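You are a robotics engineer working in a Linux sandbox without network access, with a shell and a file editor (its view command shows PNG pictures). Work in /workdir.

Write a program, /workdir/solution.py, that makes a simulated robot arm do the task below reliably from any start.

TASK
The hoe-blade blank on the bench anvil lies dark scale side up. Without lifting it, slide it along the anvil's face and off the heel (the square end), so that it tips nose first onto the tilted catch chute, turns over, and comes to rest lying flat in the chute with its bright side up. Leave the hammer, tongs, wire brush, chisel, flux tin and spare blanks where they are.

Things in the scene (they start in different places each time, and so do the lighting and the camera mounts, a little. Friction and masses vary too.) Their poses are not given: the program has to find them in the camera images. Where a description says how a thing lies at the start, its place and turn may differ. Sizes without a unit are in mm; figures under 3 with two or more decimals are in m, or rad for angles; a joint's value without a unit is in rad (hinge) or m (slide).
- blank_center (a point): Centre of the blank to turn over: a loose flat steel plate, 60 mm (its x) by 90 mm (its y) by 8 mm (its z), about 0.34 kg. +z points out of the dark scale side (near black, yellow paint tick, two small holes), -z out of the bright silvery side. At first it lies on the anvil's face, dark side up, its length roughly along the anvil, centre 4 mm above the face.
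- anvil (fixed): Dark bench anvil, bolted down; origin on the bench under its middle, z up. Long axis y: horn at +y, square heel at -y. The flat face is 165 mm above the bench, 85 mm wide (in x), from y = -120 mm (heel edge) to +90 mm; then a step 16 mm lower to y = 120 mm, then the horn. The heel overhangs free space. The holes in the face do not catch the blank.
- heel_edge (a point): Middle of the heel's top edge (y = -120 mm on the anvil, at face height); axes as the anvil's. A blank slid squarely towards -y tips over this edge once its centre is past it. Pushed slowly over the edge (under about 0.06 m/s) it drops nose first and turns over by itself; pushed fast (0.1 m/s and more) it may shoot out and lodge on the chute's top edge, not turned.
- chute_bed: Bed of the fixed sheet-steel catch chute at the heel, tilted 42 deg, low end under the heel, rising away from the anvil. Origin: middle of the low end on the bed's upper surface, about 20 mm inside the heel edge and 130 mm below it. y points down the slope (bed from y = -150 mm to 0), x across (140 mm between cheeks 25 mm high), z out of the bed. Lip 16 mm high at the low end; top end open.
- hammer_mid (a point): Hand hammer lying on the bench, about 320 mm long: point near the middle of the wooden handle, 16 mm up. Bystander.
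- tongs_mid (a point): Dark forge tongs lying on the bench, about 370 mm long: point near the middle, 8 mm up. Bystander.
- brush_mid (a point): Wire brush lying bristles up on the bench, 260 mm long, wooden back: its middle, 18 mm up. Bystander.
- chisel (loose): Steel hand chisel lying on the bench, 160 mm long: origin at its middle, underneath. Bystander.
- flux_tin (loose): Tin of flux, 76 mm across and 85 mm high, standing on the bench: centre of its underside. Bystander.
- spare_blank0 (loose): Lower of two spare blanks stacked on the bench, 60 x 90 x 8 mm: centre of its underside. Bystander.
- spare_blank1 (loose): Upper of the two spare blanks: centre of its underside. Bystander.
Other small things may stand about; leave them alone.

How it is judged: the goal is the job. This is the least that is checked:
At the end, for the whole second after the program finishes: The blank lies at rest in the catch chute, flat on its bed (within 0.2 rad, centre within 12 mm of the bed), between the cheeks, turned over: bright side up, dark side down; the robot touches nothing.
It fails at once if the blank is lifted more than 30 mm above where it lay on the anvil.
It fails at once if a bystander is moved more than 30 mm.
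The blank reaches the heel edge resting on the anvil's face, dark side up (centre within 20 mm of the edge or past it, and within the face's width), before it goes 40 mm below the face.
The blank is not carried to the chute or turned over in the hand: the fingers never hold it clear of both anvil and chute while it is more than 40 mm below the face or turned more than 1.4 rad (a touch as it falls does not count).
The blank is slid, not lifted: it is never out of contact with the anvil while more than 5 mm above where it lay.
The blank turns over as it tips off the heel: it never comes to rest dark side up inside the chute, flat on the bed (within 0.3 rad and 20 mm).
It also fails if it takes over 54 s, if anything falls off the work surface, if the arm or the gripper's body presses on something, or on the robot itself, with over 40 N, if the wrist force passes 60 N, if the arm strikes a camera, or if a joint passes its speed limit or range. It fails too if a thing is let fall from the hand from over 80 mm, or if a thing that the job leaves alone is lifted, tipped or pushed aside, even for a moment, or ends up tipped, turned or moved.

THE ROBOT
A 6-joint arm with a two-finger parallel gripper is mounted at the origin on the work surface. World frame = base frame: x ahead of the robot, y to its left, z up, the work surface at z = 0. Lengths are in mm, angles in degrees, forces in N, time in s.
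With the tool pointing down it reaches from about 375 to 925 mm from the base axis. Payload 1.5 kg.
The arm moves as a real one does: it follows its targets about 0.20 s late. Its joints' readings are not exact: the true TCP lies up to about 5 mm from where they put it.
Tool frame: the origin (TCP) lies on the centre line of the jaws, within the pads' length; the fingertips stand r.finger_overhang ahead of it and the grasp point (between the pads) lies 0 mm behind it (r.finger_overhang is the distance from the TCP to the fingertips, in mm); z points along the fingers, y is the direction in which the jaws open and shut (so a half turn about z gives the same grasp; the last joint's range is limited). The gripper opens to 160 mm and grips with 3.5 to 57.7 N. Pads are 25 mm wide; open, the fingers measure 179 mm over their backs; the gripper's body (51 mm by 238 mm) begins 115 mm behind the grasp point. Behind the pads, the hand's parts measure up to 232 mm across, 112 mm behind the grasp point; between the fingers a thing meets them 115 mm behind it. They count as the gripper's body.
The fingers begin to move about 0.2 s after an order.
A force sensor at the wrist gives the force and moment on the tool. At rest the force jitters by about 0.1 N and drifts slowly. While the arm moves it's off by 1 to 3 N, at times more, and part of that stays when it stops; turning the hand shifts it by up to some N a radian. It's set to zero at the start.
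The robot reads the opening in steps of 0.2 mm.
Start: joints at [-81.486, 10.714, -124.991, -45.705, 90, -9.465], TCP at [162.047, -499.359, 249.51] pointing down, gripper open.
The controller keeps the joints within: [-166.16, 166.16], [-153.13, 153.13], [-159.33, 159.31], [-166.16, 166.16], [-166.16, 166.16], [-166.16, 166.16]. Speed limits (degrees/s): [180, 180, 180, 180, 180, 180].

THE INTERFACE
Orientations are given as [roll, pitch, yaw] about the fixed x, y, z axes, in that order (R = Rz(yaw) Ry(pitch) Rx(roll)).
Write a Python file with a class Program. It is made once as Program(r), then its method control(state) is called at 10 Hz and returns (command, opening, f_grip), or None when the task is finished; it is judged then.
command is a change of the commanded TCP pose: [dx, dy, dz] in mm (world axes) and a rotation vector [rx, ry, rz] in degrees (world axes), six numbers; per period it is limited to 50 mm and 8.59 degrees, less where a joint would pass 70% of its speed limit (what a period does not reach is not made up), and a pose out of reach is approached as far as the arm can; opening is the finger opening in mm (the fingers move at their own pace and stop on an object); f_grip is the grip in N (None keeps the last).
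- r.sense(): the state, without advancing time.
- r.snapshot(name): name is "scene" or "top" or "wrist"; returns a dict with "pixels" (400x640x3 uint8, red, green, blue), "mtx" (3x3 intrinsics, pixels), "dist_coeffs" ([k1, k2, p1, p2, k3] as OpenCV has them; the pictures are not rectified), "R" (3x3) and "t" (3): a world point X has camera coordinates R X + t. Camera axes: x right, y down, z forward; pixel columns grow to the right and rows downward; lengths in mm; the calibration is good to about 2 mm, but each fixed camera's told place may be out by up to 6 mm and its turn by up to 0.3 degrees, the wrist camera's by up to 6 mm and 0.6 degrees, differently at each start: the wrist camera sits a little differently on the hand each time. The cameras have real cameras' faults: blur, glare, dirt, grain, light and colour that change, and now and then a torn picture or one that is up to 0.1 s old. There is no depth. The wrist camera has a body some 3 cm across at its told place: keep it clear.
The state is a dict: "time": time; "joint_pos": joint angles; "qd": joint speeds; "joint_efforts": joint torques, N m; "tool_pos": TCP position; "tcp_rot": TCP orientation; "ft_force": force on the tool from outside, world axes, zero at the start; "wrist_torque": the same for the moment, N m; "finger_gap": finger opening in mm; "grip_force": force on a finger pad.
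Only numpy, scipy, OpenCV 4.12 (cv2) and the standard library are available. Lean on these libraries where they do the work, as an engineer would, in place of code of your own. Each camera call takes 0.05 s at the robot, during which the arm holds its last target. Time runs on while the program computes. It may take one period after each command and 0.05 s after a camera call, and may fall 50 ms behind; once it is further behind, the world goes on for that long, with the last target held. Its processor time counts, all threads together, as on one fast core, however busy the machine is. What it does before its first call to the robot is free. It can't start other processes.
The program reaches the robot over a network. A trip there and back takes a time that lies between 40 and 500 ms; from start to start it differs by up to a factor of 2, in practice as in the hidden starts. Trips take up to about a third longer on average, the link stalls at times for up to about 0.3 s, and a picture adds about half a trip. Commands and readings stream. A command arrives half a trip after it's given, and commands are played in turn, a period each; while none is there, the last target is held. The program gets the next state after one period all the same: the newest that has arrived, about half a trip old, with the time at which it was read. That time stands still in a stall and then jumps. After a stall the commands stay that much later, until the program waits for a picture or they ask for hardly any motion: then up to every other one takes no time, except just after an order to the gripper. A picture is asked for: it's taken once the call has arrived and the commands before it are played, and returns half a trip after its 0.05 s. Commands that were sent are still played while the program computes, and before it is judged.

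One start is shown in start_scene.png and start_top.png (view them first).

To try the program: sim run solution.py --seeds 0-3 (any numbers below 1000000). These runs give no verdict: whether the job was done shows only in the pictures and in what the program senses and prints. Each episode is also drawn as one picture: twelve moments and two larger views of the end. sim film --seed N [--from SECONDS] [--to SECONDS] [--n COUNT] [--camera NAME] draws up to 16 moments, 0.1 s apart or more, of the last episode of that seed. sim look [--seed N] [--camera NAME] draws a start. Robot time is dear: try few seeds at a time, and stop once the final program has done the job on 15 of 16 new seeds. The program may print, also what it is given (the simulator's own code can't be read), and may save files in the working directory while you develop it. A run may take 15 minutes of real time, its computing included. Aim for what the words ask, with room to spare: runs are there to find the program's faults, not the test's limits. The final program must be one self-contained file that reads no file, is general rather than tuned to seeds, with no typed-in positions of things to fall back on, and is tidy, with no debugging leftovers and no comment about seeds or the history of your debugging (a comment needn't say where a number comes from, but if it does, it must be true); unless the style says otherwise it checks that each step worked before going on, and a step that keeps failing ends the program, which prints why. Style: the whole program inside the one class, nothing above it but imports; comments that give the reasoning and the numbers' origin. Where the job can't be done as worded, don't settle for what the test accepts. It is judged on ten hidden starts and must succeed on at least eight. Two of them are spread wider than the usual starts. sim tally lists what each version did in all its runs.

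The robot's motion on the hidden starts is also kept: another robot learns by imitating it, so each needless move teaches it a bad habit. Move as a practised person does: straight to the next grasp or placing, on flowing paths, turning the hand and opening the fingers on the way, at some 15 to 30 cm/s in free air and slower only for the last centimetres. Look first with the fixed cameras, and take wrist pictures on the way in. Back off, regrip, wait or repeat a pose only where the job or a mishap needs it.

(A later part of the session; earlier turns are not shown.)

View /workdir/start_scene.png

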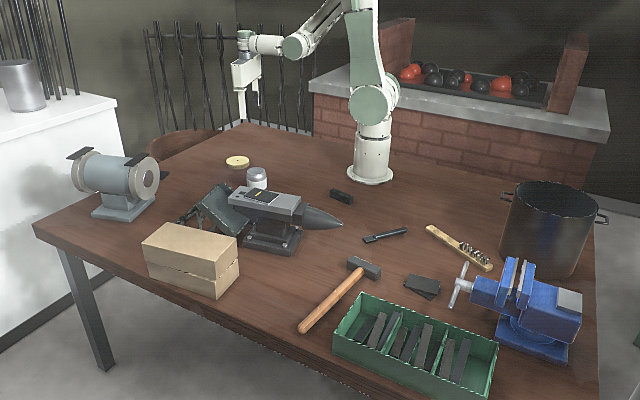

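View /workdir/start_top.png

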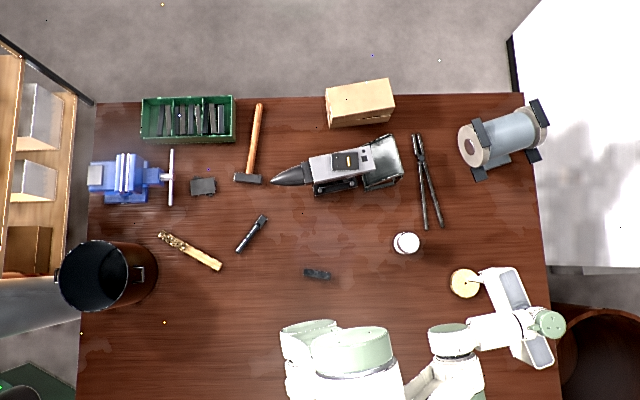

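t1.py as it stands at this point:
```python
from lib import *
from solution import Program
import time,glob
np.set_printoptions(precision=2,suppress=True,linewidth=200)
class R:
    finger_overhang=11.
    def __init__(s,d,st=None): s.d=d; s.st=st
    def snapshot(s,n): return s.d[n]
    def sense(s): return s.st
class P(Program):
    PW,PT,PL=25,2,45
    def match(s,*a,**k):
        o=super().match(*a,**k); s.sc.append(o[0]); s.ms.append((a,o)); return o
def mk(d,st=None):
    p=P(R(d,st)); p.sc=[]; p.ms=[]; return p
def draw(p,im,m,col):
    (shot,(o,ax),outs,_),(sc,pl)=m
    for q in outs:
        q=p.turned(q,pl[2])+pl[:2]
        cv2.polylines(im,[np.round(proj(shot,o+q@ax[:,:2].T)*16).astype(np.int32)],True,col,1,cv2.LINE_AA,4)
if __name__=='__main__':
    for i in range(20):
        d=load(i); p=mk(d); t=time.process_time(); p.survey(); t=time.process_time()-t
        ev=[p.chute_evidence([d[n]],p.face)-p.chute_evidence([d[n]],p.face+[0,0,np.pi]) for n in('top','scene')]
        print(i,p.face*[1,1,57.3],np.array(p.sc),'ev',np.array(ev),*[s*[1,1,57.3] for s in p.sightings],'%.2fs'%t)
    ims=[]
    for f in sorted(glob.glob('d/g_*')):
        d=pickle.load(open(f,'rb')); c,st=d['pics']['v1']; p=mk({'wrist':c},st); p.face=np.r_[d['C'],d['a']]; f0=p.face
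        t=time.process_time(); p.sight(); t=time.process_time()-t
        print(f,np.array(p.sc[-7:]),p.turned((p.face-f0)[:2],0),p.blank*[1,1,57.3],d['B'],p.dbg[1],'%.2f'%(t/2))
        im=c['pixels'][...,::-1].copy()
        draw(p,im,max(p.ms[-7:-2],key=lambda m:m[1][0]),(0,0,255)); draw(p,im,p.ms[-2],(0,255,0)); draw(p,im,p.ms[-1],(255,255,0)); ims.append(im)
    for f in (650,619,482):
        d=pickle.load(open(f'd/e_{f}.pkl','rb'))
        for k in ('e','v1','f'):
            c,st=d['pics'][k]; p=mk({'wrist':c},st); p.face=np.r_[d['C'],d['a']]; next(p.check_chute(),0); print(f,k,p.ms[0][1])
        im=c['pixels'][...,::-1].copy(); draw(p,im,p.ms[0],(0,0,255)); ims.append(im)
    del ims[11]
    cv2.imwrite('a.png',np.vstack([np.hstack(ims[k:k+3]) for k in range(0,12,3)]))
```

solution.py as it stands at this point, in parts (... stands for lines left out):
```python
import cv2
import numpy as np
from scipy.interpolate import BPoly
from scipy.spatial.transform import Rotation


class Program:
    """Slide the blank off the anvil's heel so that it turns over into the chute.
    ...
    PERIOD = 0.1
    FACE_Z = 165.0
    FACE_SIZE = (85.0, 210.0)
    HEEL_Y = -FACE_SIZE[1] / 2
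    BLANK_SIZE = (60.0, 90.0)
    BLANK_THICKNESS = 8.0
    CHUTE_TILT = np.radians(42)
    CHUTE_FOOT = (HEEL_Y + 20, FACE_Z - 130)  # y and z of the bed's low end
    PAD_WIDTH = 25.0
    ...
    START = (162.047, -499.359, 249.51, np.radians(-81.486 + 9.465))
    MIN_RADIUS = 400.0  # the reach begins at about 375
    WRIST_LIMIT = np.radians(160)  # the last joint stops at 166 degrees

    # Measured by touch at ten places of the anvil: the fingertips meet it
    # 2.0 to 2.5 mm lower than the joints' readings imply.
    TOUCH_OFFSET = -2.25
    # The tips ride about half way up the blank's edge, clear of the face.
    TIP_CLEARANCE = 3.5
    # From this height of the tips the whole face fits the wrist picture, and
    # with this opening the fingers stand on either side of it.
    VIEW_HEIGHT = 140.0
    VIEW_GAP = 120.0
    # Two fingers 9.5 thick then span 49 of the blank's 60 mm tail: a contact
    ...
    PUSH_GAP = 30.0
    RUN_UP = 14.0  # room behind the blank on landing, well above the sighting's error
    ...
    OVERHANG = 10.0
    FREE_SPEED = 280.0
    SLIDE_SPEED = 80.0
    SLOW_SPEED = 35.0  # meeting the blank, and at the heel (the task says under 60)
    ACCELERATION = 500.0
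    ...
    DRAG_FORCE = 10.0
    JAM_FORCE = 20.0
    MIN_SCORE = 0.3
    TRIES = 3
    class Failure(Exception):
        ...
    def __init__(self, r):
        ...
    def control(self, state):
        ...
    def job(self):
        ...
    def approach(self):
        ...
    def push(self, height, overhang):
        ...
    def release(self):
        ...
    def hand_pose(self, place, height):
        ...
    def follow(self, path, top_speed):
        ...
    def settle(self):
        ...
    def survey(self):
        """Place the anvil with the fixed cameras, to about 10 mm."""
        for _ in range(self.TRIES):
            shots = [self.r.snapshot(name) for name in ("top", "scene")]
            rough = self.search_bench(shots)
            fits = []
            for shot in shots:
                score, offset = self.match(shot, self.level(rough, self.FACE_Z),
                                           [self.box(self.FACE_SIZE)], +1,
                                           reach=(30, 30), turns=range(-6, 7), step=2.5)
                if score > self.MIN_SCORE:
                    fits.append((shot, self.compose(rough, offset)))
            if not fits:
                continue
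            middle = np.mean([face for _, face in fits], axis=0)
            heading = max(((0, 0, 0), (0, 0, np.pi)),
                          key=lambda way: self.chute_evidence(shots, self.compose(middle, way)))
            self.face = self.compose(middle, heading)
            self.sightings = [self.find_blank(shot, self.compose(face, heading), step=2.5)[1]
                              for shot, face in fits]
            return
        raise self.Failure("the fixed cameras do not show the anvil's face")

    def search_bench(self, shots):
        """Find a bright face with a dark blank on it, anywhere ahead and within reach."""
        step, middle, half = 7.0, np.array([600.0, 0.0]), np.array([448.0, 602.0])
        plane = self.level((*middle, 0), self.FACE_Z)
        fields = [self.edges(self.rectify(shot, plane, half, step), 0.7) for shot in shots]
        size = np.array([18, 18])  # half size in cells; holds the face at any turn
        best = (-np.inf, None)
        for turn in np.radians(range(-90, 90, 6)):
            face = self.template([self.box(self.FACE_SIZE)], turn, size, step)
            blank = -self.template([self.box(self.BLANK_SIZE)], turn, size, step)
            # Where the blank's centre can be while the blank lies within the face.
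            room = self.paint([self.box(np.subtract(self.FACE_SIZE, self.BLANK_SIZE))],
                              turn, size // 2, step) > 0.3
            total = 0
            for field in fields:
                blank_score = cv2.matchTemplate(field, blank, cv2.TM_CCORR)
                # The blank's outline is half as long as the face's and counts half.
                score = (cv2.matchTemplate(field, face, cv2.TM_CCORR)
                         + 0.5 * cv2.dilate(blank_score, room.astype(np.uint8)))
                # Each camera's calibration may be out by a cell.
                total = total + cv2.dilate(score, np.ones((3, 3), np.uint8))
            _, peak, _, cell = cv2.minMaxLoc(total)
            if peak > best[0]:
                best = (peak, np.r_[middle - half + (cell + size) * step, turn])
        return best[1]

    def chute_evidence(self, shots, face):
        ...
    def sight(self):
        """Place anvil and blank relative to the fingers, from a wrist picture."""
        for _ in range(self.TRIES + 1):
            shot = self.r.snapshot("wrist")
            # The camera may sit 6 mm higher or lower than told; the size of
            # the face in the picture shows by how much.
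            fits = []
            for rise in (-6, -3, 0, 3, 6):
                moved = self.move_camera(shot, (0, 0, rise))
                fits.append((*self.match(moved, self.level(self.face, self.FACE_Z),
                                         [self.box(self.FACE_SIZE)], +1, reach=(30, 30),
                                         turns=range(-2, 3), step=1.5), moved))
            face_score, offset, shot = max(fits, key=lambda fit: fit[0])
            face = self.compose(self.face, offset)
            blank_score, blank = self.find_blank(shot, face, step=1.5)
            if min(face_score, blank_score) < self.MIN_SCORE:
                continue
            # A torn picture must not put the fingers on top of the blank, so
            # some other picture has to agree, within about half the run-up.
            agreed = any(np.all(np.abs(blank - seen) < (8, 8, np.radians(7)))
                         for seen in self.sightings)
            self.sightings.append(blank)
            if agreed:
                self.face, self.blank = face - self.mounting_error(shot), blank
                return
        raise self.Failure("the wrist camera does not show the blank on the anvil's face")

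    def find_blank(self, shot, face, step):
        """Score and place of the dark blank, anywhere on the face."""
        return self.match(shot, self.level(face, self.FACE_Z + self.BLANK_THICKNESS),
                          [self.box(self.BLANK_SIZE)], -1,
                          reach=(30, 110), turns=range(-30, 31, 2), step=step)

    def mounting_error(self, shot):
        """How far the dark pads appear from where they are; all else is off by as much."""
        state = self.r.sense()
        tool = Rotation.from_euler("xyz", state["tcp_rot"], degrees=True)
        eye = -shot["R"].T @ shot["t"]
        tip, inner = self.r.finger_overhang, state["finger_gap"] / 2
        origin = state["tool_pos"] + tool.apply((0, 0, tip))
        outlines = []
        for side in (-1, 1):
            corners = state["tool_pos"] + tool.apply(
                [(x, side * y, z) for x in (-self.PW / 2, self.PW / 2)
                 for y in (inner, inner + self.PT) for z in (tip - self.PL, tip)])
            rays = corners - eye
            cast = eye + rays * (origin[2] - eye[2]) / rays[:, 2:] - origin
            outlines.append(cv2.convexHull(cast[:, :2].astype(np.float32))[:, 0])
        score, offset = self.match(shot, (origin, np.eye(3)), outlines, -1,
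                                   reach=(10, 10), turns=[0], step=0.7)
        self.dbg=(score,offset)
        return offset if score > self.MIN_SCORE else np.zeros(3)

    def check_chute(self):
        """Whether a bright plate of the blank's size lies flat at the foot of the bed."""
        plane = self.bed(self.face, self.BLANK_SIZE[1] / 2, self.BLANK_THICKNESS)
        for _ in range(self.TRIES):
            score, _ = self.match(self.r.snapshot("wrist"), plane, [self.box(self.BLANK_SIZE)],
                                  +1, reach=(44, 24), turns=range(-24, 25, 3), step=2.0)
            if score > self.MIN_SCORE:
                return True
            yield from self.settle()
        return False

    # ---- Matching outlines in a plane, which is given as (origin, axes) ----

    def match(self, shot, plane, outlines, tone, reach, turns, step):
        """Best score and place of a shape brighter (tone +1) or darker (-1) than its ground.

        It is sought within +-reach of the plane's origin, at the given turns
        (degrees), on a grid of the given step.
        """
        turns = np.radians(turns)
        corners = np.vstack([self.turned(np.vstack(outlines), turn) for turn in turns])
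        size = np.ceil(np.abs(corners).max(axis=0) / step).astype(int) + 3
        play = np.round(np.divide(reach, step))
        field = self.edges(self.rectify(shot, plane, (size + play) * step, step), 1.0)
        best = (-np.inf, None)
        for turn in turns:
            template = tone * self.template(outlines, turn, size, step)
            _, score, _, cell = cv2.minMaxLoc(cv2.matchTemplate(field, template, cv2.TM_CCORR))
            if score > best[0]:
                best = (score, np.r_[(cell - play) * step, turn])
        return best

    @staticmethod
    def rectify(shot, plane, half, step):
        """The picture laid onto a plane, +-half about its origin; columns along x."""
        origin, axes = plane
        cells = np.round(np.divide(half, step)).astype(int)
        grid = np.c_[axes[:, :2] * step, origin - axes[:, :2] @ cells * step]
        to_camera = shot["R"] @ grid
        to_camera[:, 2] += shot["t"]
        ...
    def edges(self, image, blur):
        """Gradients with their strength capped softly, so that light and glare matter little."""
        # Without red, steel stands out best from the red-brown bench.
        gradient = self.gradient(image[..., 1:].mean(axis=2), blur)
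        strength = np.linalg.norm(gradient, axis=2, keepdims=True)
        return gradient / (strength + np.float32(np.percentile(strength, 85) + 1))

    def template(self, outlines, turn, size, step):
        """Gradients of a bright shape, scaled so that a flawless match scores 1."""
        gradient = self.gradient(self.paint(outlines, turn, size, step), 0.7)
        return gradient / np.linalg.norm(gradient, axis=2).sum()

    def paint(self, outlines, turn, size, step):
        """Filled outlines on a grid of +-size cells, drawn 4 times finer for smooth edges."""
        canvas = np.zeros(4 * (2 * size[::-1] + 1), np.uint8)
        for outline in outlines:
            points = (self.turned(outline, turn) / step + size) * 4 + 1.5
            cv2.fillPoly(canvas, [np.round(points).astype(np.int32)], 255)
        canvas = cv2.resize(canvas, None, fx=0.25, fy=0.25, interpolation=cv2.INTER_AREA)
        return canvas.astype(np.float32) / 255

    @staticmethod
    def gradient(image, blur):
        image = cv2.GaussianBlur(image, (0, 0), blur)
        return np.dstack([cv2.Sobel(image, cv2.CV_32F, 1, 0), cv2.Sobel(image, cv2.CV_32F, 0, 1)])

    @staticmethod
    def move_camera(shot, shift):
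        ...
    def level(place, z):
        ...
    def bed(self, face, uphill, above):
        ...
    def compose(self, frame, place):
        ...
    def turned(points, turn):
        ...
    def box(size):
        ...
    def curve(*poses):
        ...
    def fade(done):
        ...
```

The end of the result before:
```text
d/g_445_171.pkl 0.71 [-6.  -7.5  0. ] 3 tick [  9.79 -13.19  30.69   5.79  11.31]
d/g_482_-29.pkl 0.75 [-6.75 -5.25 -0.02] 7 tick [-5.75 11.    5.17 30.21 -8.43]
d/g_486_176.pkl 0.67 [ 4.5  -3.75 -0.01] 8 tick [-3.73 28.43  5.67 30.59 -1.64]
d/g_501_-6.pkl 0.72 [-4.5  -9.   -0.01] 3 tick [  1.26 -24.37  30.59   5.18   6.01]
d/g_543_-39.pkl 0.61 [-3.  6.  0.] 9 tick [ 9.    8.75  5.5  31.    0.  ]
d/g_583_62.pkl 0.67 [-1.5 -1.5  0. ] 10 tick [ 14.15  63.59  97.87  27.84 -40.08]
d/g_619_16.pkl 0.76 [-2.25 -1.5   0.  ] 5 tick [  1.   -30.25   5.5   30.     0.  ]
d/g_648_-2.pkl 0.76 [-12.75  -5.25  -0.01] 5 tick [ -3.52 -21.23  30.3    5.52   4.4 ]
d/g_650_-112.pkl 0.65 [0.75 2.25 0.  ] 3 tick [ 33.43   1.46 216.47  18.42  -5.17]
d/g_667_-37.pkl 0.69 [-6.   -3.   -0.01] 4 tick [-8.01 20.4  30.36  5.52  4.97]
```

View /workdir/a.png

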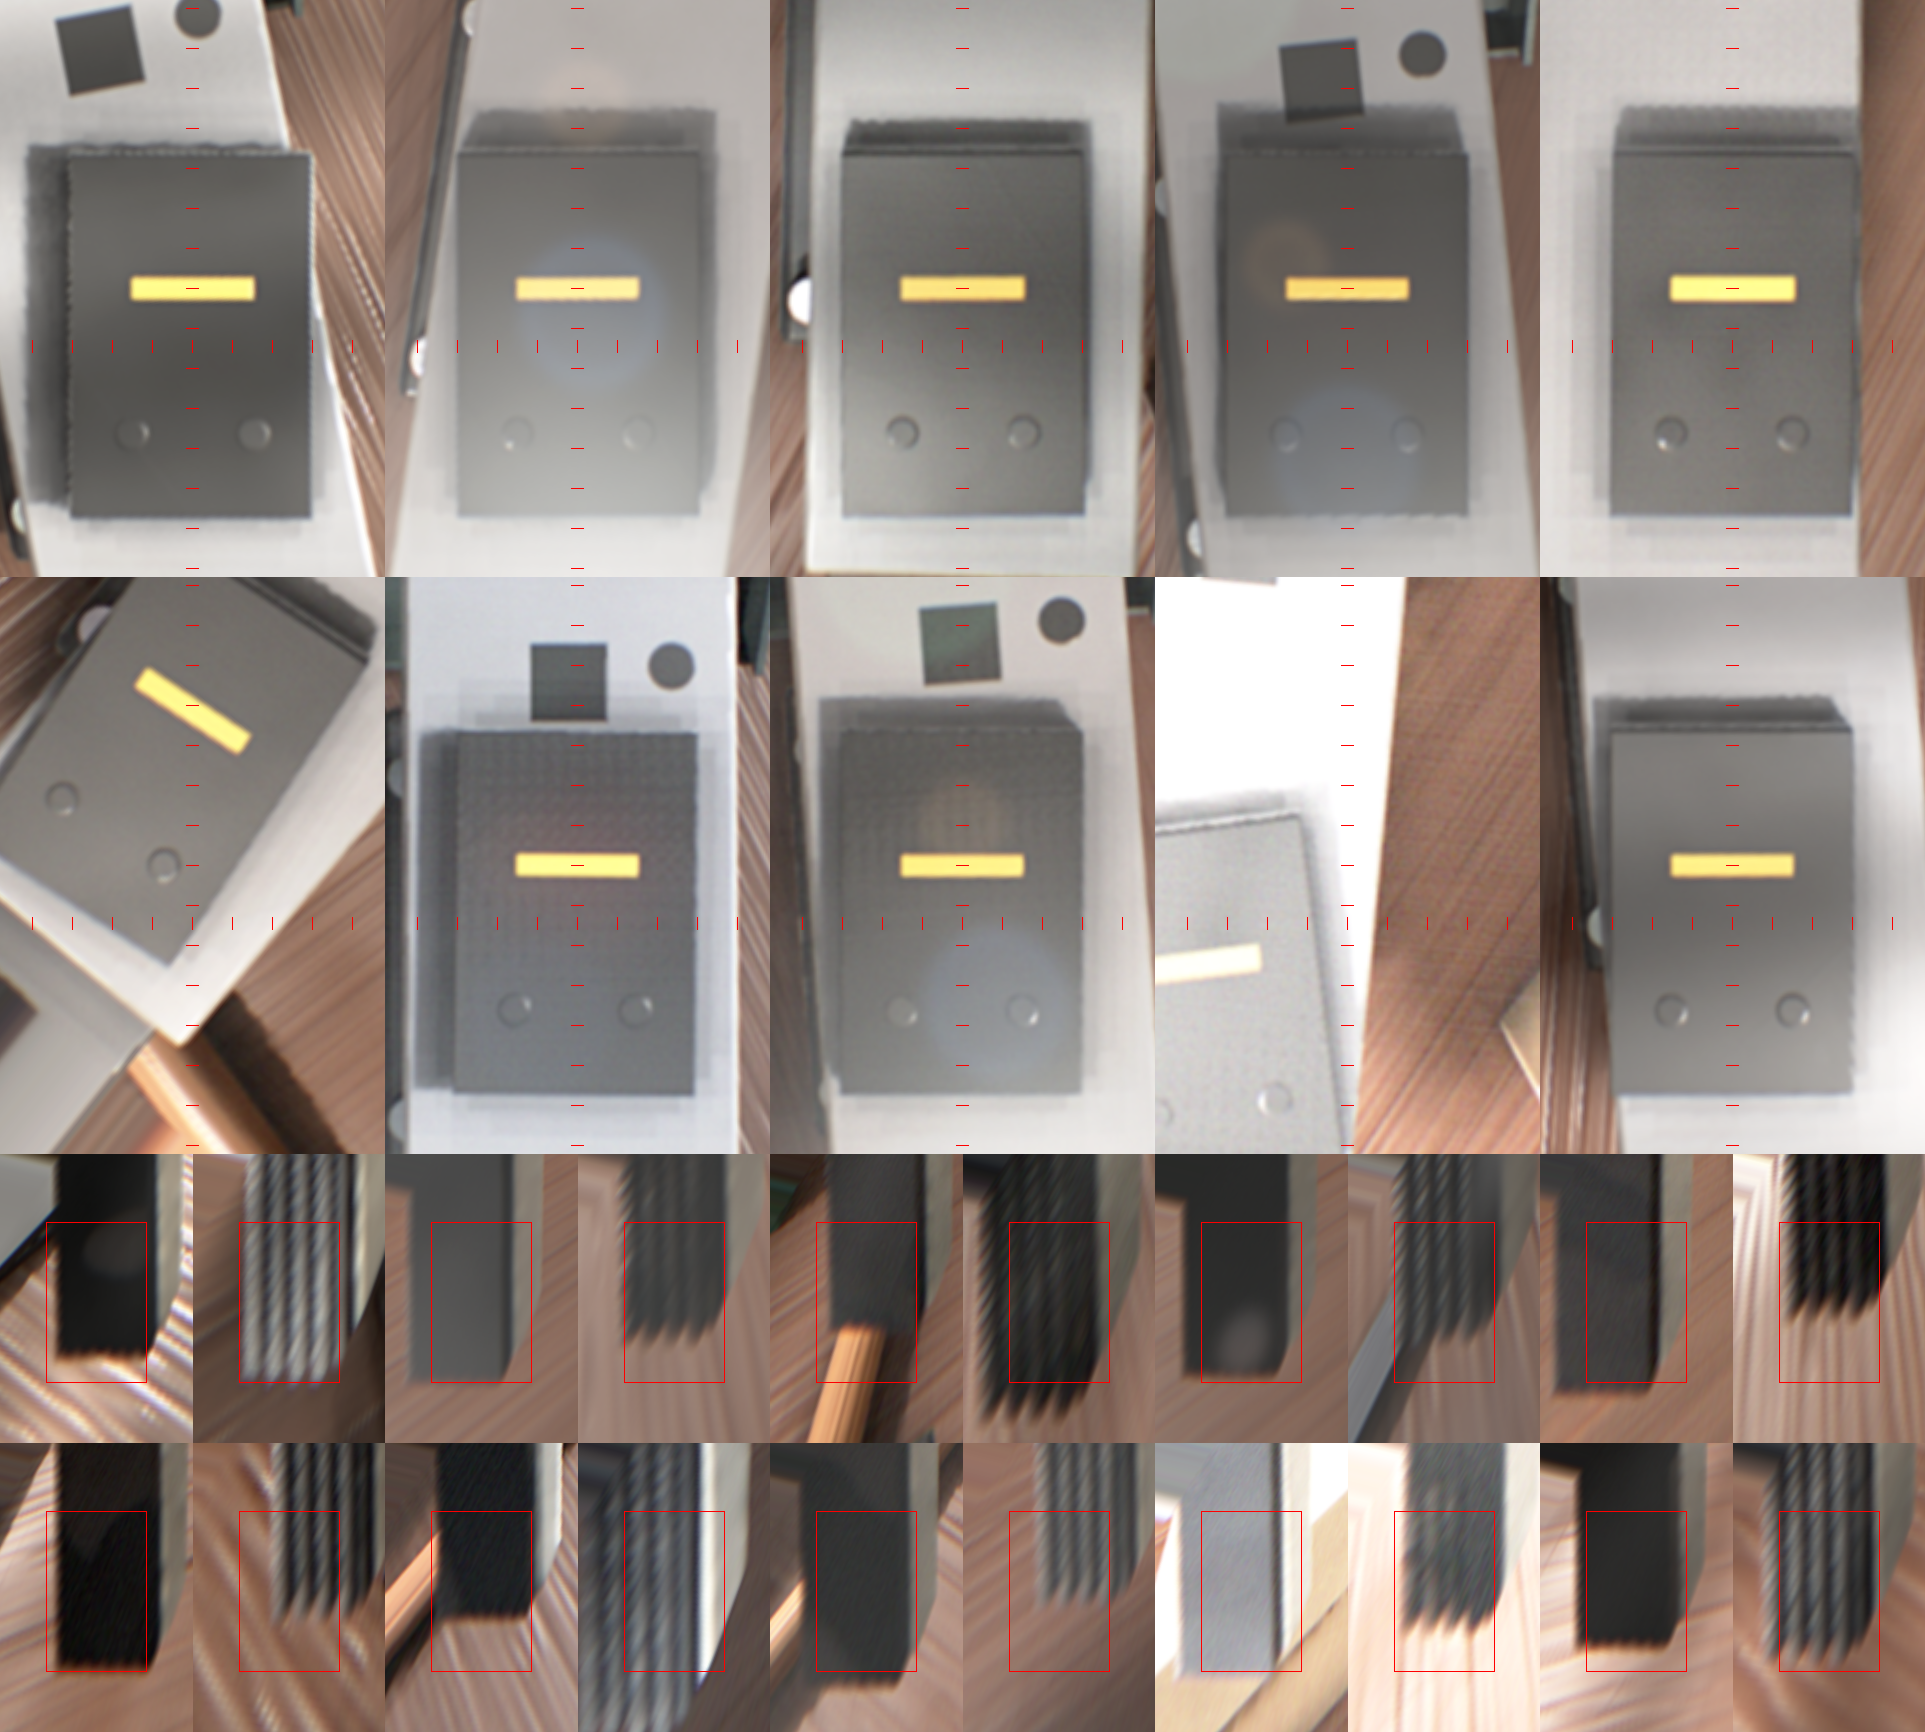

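```bash
cd /workdir; python3 - <<'E'
s=open('solution.py').read()
def rep(a,b):
    global s
    assert s.count(a)==1,(s.count(a),a); s=s.replace(a,b)
rep('''                                           [self.box(self.FACE_SIZE)], +1,
''','''                                           [(self.box(self.FACE_SIZE), 1)],
''')
rep("self.template([self.box(self.FACE_SIZE)], turn","self.template([(self.box(self.FACE_SIZE), 1)], turn")
rep("-self.template([self.box(self.BLANK_SIZE)], turn","self.template([(self.box(self.BLANK_SIZE), -1)], turn")
rep("[self.box(np.subtract(self.FACE_SIZE, self.BLANK_SIZE))]","[(self.box(np.subtract(self.FACE_SIZE, self.BLANK_SIZE)), 1)]")
rep('''            # The camera may sit 6 mm higher or lower than told; the size of
            # the face in the picture shows by how much.
''','''            # The size of the face in the picture gives the camera's height.
            # It comes out 5 mm above the told one on average, and the
            # mounting may add 6 mm either way.
''')
rep("for rise in (-6, -3, 0, 3, 6):","for rise in (-1, 2, 5, 8, 11):")
rep("[self.box(self.FACE_SIZE)], +1, reach=(30, 30),","[(self.box(self.FACE_SIZE), 1)], reach=(30, 30),")
rep('''        return self.match(shot, self.level(face, self.FACE_Z + self.BLANK_THICKNESS),
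                          [self.box(self.BLANK_SIZE)], -1,
                          reach=(30, 110), turns=range(-30, 31, 2), step=step)
''','''        plane = self.level(face, self.FACE_Z + self.BLANK_THICKNESS)
        fits = []
        # The blank's shadow can pass for its edge; the tick casts none, so it
        # counts threefold. Either end of the blank may point to the heel.
        for end in (-1, 1):
            tick = self.box(self.TICK_SIZE) + (0, end * self.TICK_OFFSET)
            fits.append(self.match(shot, plane, [(self.box(self.BLANK_SIZE), -1), (tick, 3)],
                                   reach=(30, 110), turns=range(-27, 28, 3), step=step))
        self.fb=[f[0] for f in fits]
        return max(fits, key=lambda fit: fit[0])
''')
rep('''    # The tips ride about''','''    # Measured in wrist pictures: the paint tick, and its distance from the blank's centre.
    TICK_SIZE = (30.0, 5.0)
    TICK_OFFSET = 12.0
    # The tips ride about''')
rep("        outlines = []\n","        pads = []\n")
rep("outlines.append(cv2.convexHull(cast[:, :2].astype(np.float32))[:, 0])","pads.append((cv2.convexHull(cast[:, :2].astype(np.float32))[:, 0], -1))")
rep("np.eye(3)), outlines, -1,","np.eye(3)), pads,")
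rep("for z in (tip - self.PL, tip)]","for z in (tip - self.PL, tip-self.PZ)]")
rep('''            score, _ = self.match(self.r.snapshot("wrist"), plane, [self.box(self.BLANK_SIZE)],
                                  +1, reach''','''            score, _ = self.match(self.r.snapshot("wrist"), plane, [(self.box(self.BLANK_SIZE), 1)],
                                  reach''')
rep('''plane, outlines, tone, reach, turns, step):
        """Best score and place of a shape brighter (tone +1) or darker (-1) than its ground.

        It is sought within +-reach of the plane's origin, at the given turns
        (degrees), on a grid of the given step.
''','''plane, shape, reach, turns, step):
        """Best score and place of a shape, which is a list of (outline, tone).

        A positive tone is brighter than its ground, a negative one darker. The
        shape is sought within +-reach of the plane's origin, at the given turns
        (degrees), on a grid of the given step.
''')
rep("np.vstack([self.turned(np.vstack(outlines), turn) for turn in turns])","np.vstack([self.turned(outline, turn) for outline, _ in shape for turn in turns])")
rep("tone * self.template(outlines, turn","self.template(shape, turn")
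rep('''template(self, outlines, turn, size, step):
        """Gradients of a bright shape''','''template(self, shape, turn, size, step):
        """Gradients of a shape''')
rep("self.paint(outlines, turn","self.paint(shape, turn")
a=s.index("    def paint("); b=s.index("    @staticmethod\n    def gradient")
s=s[:a]+'''    def paint(self, shape, turn, size, step):
        """A shape on a grid of +-size cells, drawn 4 times finer for smooth edges."""
        canvas = np.zeros(2 * size[::-1] + 1, np.float32)
        for outline, tone in shape:
            points = (self.turned(outline, turn) / step + size) * 4 + 1.5
            fine = np.zeros(np.multiply(canvas.shape, 4), np.float32)
            cv2.fillPoly(fine, [np.round(points).astype(np.int32)], tone)
            canvas += cv2.resize(fine, None, fx=0.25, fy=0.25, interpolation=cv2.INTER_AREA)
        return canvas

'''+s[b:]
open('solution.py','w').write(s)
E
sed -i 's/PW,PT,PL=25,2,45/PW,PT,PL,PZ=22,2,50,1; MIN_SCORE=.2/; s/p.dbg\[1\],/p.dbg[1],np.array(p.fb),/' t1.py
cat > t3.py <<'E'
from t1 import *
import itertools
ps=[]
for f in sorted(glob.glob('d/g_*')):
    d=pickle.load(open(f,'rb')); c,st=d['pics']['v1']; p=mk({'wrist':c},st); p.face=np.r_[d['C'],d['a']]; p.sight(); ps.append((p,p.ms[-1][0][0]))
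def ev(x):
    P.PW,P.PT,P.PL,P.PZ=x[:4]; o=[]
    for p,c in ps: p.mounting_error(p.move_camera(c,(0,0,x[4]))); o.append([p.dbg[0],*p.turned(p.dbg[1][:2],-p.face[2])])
    return np.array(o)
x=[22,2,50,1,-4]
G=[np.arange(19,27,1),np.arange(0,4.1,.5),np.arange(40,70,2),np.arange(-2,5,1),np.arange(-10,4,1)]
for it in range(3):
    for k,g in enumerate(G): x[k]=max(g,key=lambda v:ev(x[:k]+[v]+x[k+1:])[:,0].mean())
    print(np.array(x),ev(x)[:,0].mean())
print(ev(x).T)
E
python3 t3.py; python3 t1.py
```

View /workdir/a.png

```text
[22.   2.5 68.   4.  -6. ] 0.47955226004123686
[22.   2.5 68.   4.  -6. ] 0.47955226004123686
[22.   2.5 68.   4.  -6. ] 0.47955226004123686
[[ 0.42  0.52  0.43  0.53  0.52  0.52  0.33  0.49  0.54  0.5 ]
 [-0.46 -1.64  3.45 -1.71 -2.88 -3.04  3.71 -4.42 -2.28  0.07]
 [-2.05  5.4   0.91  3.84  5.6  -5.69  4.42 -0.25  4.34  4.26]]
0 [ 649.96 -112.34  -28.  ] [0.55 0.46 0.42 0.32 0.43 0.3 ] ev [0.14 0.05] [  2.5  40.  -12. ] [ 2.5 37.5 -9. ] 0.41s
1 [620.49  15.14  26.  ] [0.5  0.34 0.39 0.28 0.44 0.28] ev [0.09 0.05] [ -2.5 -17.5   0. ] [ -2.5 -17.5   0. ] 0.38s
2 [481.63 -29.65 -23.  ] [0.57 0.45 0.49 0.34 0.41 0.3 ] ev [0.16 0.06] [-2.5 22.5 -9. ] [ 0. 20. -9.] 0.37s
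3 [ 499.84 -138.23    4.5 ] [0.53 0.44 0.47 0.38 0.45 0.31] ev [0.14 0.06] [  2.5 -15.    0. ] [  7.5 -15.    0. ] 0.37s
4 [ 645.43 -106.53  -23.5 ] [0.55 0.4  0.31 0.5  0.33 0.48] ev [0.16 0.05] [ 0. 40.  0.] [ 2.5 37.5 -3. ] 0.40s
5 [583.    62.82 -12.5 ] [0.51 0.41 0.25 0.18 0.4  0.26] ev [0.08 0.04] [-7.5 45.  -3. ] [-5.  42.5 -9. ] 0.40s
6 [491.27  35.2   -7.  ] [0.53 0.46 0.4  0.27 0.4  0.26] ev [0.14 0.03] [  7.5 -12.5   9. ] [ 10. -15.   6.] 0.39s
7 [457.76  96.45 -15.5 ] [0.55 0.45 0.4  0.29 0.43 0.29] ev [0.14 0.03] [ 7.5 10.  -9. ] [ 7.5  7.5 -6. ] 0.39s
8 [525.02  47.91  16.5 ] [0.55 0.46 0.42 0.29 0.39 0.26] ev [0.16 0.06] [-5.  12.5 -3. ] [ 0.   7.5 -9. ] 0.37s
9 [647.97  -1.12  15.  ] [0.47 0.45 0.38 0.27 0.39 0.26] ev [0.06 0.07] [ -5. -10.   3.] [ -2.5 -10.    3. ] 0.39s
10 [529.87 -99.24  -3.5 ] [0.56 0.46 0.5  0.36 0.42 0.29] ev [0.15 0.06] [ 0. 20.  0.] [ 5.  17.5  0. ] 0.39s
11 [543.37 -38.46 -27.5 ] [0.32 0.49 0.39 0.26 0.45 0.32] ev [0.02 0.06] [ 5. 20.  3.] [10.  17.5  0. ] 0.38s
12 [445.48 170.45  13.  ] [0.54 0.36 0.47 0.32 0.46 0.3 ] ev [0.16 0.06] [ 2.5 -2.5 12. ] [ 7.5 -2.5 12. ] 0.39s
13 [575.04  57.3  -14.5 ] [0.51 0.53 0.42 0.29 0.49 0.34] ev [0.11 0.04] [ 7.5 42.5  9. ] [10.  42.5  6. ] 0.39s
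14 [544.06  14.91  21.5 ] [0.54 0.4  0.45 0.3  0.46 0.29] ev [0.11 0.05] [ 0.  17.5 -9. ] [  2.5  15.  -12. ] 0.39s
15 [528.33  25.19  -8.5 ] [0.55 0.5  0.43 0.29 0.5  0.36] ev [0.15 0.06] [ 2.5 35.  -3. ] [10.  32.5 -3. ] 0.39s
16 [667.25 -37.22  -9.  ] [0.55 0.42 0.36 0.23 0.46 0.28] ev [0.13 0.04] [-7.5 32.5  3. ] [-7.5 30.   6. ] 0.39s
17 [ 511.42 -100.94   -7.5 ] [0.56 0.47 0.42 0.3  0.38 0.27] ev [0.15 0.05] [  5. -20.   3.] [ 10. -25.   0.] 0.38s
18 [500.86  -6.49 -24.  ] [0.52 0.51 0.42 0.31 0.45 0.31] ev [0.04 0.05] [  0.  -12.5   6. ] [  5.  -12.5   6. ] 0.39s
19 [486.22 177.16 -25.  ] [0.57 0.4  0.45 0.32 0.41 0.29] ev [0.11 0.05] [-2.5 40.  -3. ] [ 2.5 37.5 -3. ] 0.39s
d/g_445_171.pkl [0.65 0.63 0.6  0.53 0.51 0.37 0.29] [ -7.7  -11.44] [ 4.5 -3.  12. ] [ 6.75 -2.25  0.17] [3.5 2.8 0. ] [0.51 0.37] 0.16
Traceback (most recent call last):
  File "/workdir/t1.py", line 32, in <module>
    draw(p,im,max(p.ms[-7:-2],key=lambda m:m[1][0]),(0,0,255)); draw(p,im,p.ms[-2],(0,255,0)); draw(p,im,p.ms[-1],(255,255,0)); ims.append(im)
    ~~~~^^^^^^^^^^^^^^^^^^^^^^^^^^^^^^^^^^^^^^^^^^^^^^^^^^^^^^
  File "/workdir/t1.py", line 17, in draw
    (shot,(o,ax),outs,_),(sc,pl)=m
    ^^^^^^^^^^^^^^^^^^^^
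ValueError: not enough values to unpack (expected 4, got 3)
```

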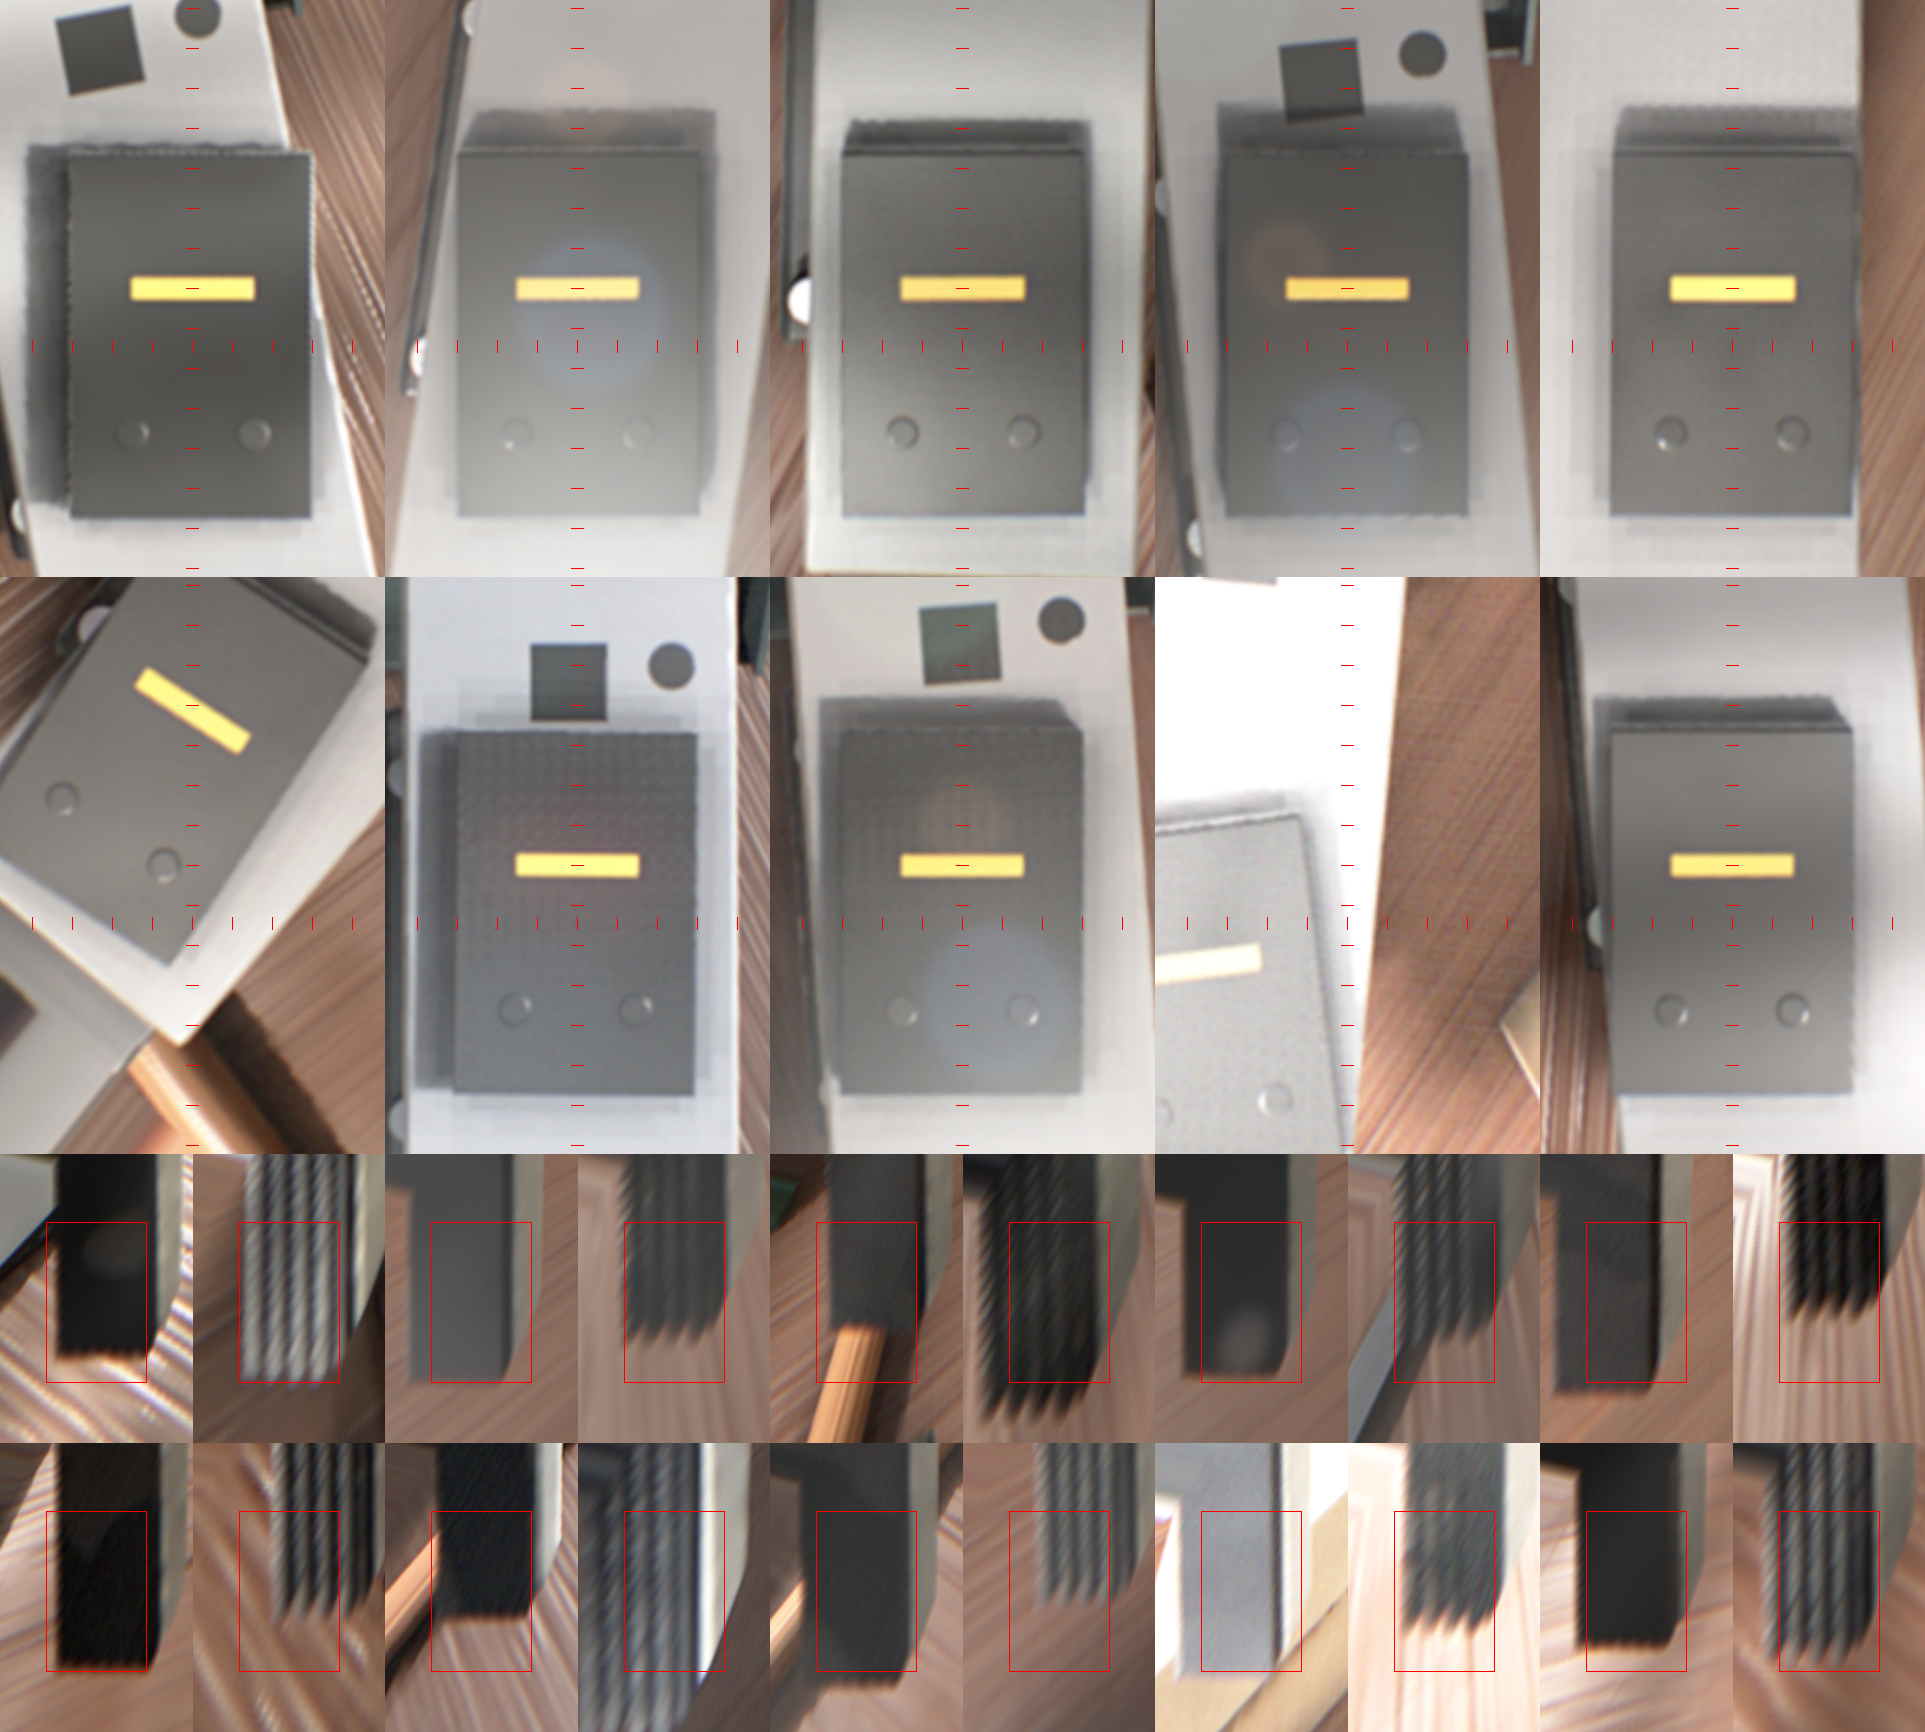

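```bash
cd /workdir; python3 - <<'E'
s=open('solution.py').read()
def rep(a,b):
    global s
    assert s.count(a)==1,(s.count(a),a); s=s.replace(a,b)
rep('''                [(x, side * y, z) for x in (-self.PW / 2, self.PW / 2)
                 for y in (inner, inner + self.PT) for z in (tip - self.PL, tip-self.PZ)])
''','''                [(x, side * (state["finger_gap"] / 2 + y), z)
                 for x, y, z in product(*self.PAD_RUBBER)])
            # The pad's outline, cast from the camera onto the level of the tips.
''')
rep('''        tip, inner = self.r.finger_overhang, state["finger_gap"] / 2
''','')
rep("tool.apply((0, 0, tip))","tool.apply((0, 0, self.r.finger_overhang))")
rep("import cv2\n","from itertools import product\n\nimport cv2\n")
rep("        self.dbg=(score,offset)\n","")
rep("        self.fb=[f[0] for f in fits]\n","")
rep("reach=(10, 10), turns=[0]","reach=(12, 12), turns=[0]")
rep('''    TICK_OFFSET = 12.0
''','''    TICK_OFFSET = 12.0
    # Fitted to wrist pictures: the extent of a pad's dark rubber along the
    # tool's x, outwards from its gripping surface, and along the tool's z.
    PAD_RUBBER = ((-11.0, 11.0), (0.0, 2.5), (-57.0, 8.0))
    # By its size in wrist pictures, the face seems on average this much
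    # further from the camera than told.
    DEPTH_BIAS = 5.5

''')
rep('''            # The size of the face in the picture gives the camera's height.
            # It comes out 5 mm above the told one on average, and the
            # mounting may add 6 mm either way.
''','''            # The camera may sit 6 mm higher or lower than told; the size of
            # the face in the picture shows by how much.
''')
rep("(-1, 2, 5, 8, 11)","(-6, -3, 0, 3, 6)")
rep("(0, 0, rise))","(0, 0, rise + self.DEPTH_BIAS))")
rep('''                self.face, self.blank = face - self.mounting_error(shot), blank
''','''                error = self.mounting_error(self.move_camera(shot, (0, 0, -self.DEPTH_BIAS)))
                self.face, self.blank = face - error, blank
''')
open('solution.py','w').write(s)
s=open('t1.py').read()
rep("outs,_),(sc","outs),(sc"); rep("for q in outs","for q,_ in outs"); rep("p.dbg[1],np.array(p.fb),","p.ms[-1][1][1],"); rep("p.sc[-7:]","p.sc[-8:]")
rep("p.ms[-7:-2]","p.ms[-8:-3]"); rep("im,p.ms[-2],","im,max(p.ms[-3:-1],key=lambda m:m[1][0]),"); rep("range(20)","range(0)")
open('t1.py','w').write(s)
E
python3 t1.py && python3 -c "
import cv2; cv2.imwrite('b.png',cv2.resize(cv2.imread('a.png'),None,fx=.8,fy=.8,interpolation=cv2.INTER_AREA))"
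```

View /workdir/b.png

```text
d/g_445_171.pkl [0.64 0.65 0.62 0.59 0.52 0.51 0.37 0.42] [-4.2  -6.54] [ 4.5 -1.5 12. ] [ 6.75 -2.25  0.17] [ 0.  -2.1  0. ] 0.17
d/g_482_-29.pkl [0.6  0.63 0.65 0.65 0.61 0.5  0.39 0.55] [-9.25 -7.49] [-1.5 22.5 -9. ] [-1.5  21.75 -0.14] [0.  4.9 0. ] 0.18
d/g_486_176.pkl [0.53 0.58 0.61 0.61 0.6  0.44 0.39 0.42] [-1.32 -5.28] [-3.  40.5  0. ] [-1.5  39.75 -0.03] [ 3.5 -0.7  0. ] 0.17
d/g_501_-6.pkl [0.64 0.65 0.64 0.61 0.55 0.52 0.46 0.5 ] [ -7.07 -10.59] [ -1.5 -12.    6. ] [  1.5 -13.5   0.1] [-0.7  4.2  0. ] 0.17
d/g_543_-39.pkl [0.44 0.49 0.53 0.55 0.55 0.43 0.34 0.58] [ 0.08 -0.29] [ 9. 21.  0.] [ 8.25 19.5   0.  ] [0. 7. 0.] 0.20
d/g_583_62.pkl [0.5  0.54 0.58 0.61 0.6  0.33 0.26 0.59] [2.41 3.76] [-9. 45. -6.] [-7.5  44.25 -0.09] [-4.2 -4.9  0. ] 0.17
d/g_619_16.pkl [0.66 0.68 0.68 0.65 0.61 0.5  0.4  0.28] [-2.78 -9.61] [ -1.5 -16.5   0. ] [ -0.75 -18.75  -0.02] [1.4 5.6 0. ] 0.17
d/g_648_-2.pkl [0.61 0.64 0.65 0.63 0.59 0.49 0.39 0.47] [-7.25 -7.94] [-4.5 -9.   3. ] [-3.75 -9.75  0.09] [-4.2 -1.4  0. ] 0.16
d/g_650_-112.pkl [0.59 0.61 0.61 0.58 0.53 0.44 0.34 0.51] [ 2.72 -2.94] [  1.5  40.5 -12. ] [ 3.   40.5  -0.23] [0.  4.9 0. ] 0.16
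d/g_667_-37.pkl [0.64 0.66 0.66 0.64 0.6  0.32 0.3  0.49] [-7.08 -6.28] [-7.5 33.   0. ] [-7.5  30.75  0.07] [0.7 4.2 0. ] 0.16
650 e (0.46610480546951294, array([14.  ,  2.  ,  0.05]))
650 v1 (0.30815914273262024, array([-22.,   6.,   0.]))
650 f (0.4385952949523926, array([14.  ,  2.  ,  0.05]))
619 e (0.22013813257217407, array([ 20.  , -24.  ,  -0.16]))
619 v1 (0.1835404336452484, array([24.  , -2.  , -0.05]))
619 f (0.6596187949180603, array([ -4., -10.,   0.]))
482 e (0.27058207988739014, array([-38.  ,  24.  ,   0.05]))
482 v1 (0.2181605100631714, array([-36. ,  22. ,  -0.1]))
482 f (0.5192701816558838, array([ -2.  , -14.  ,  -0.05]))
```

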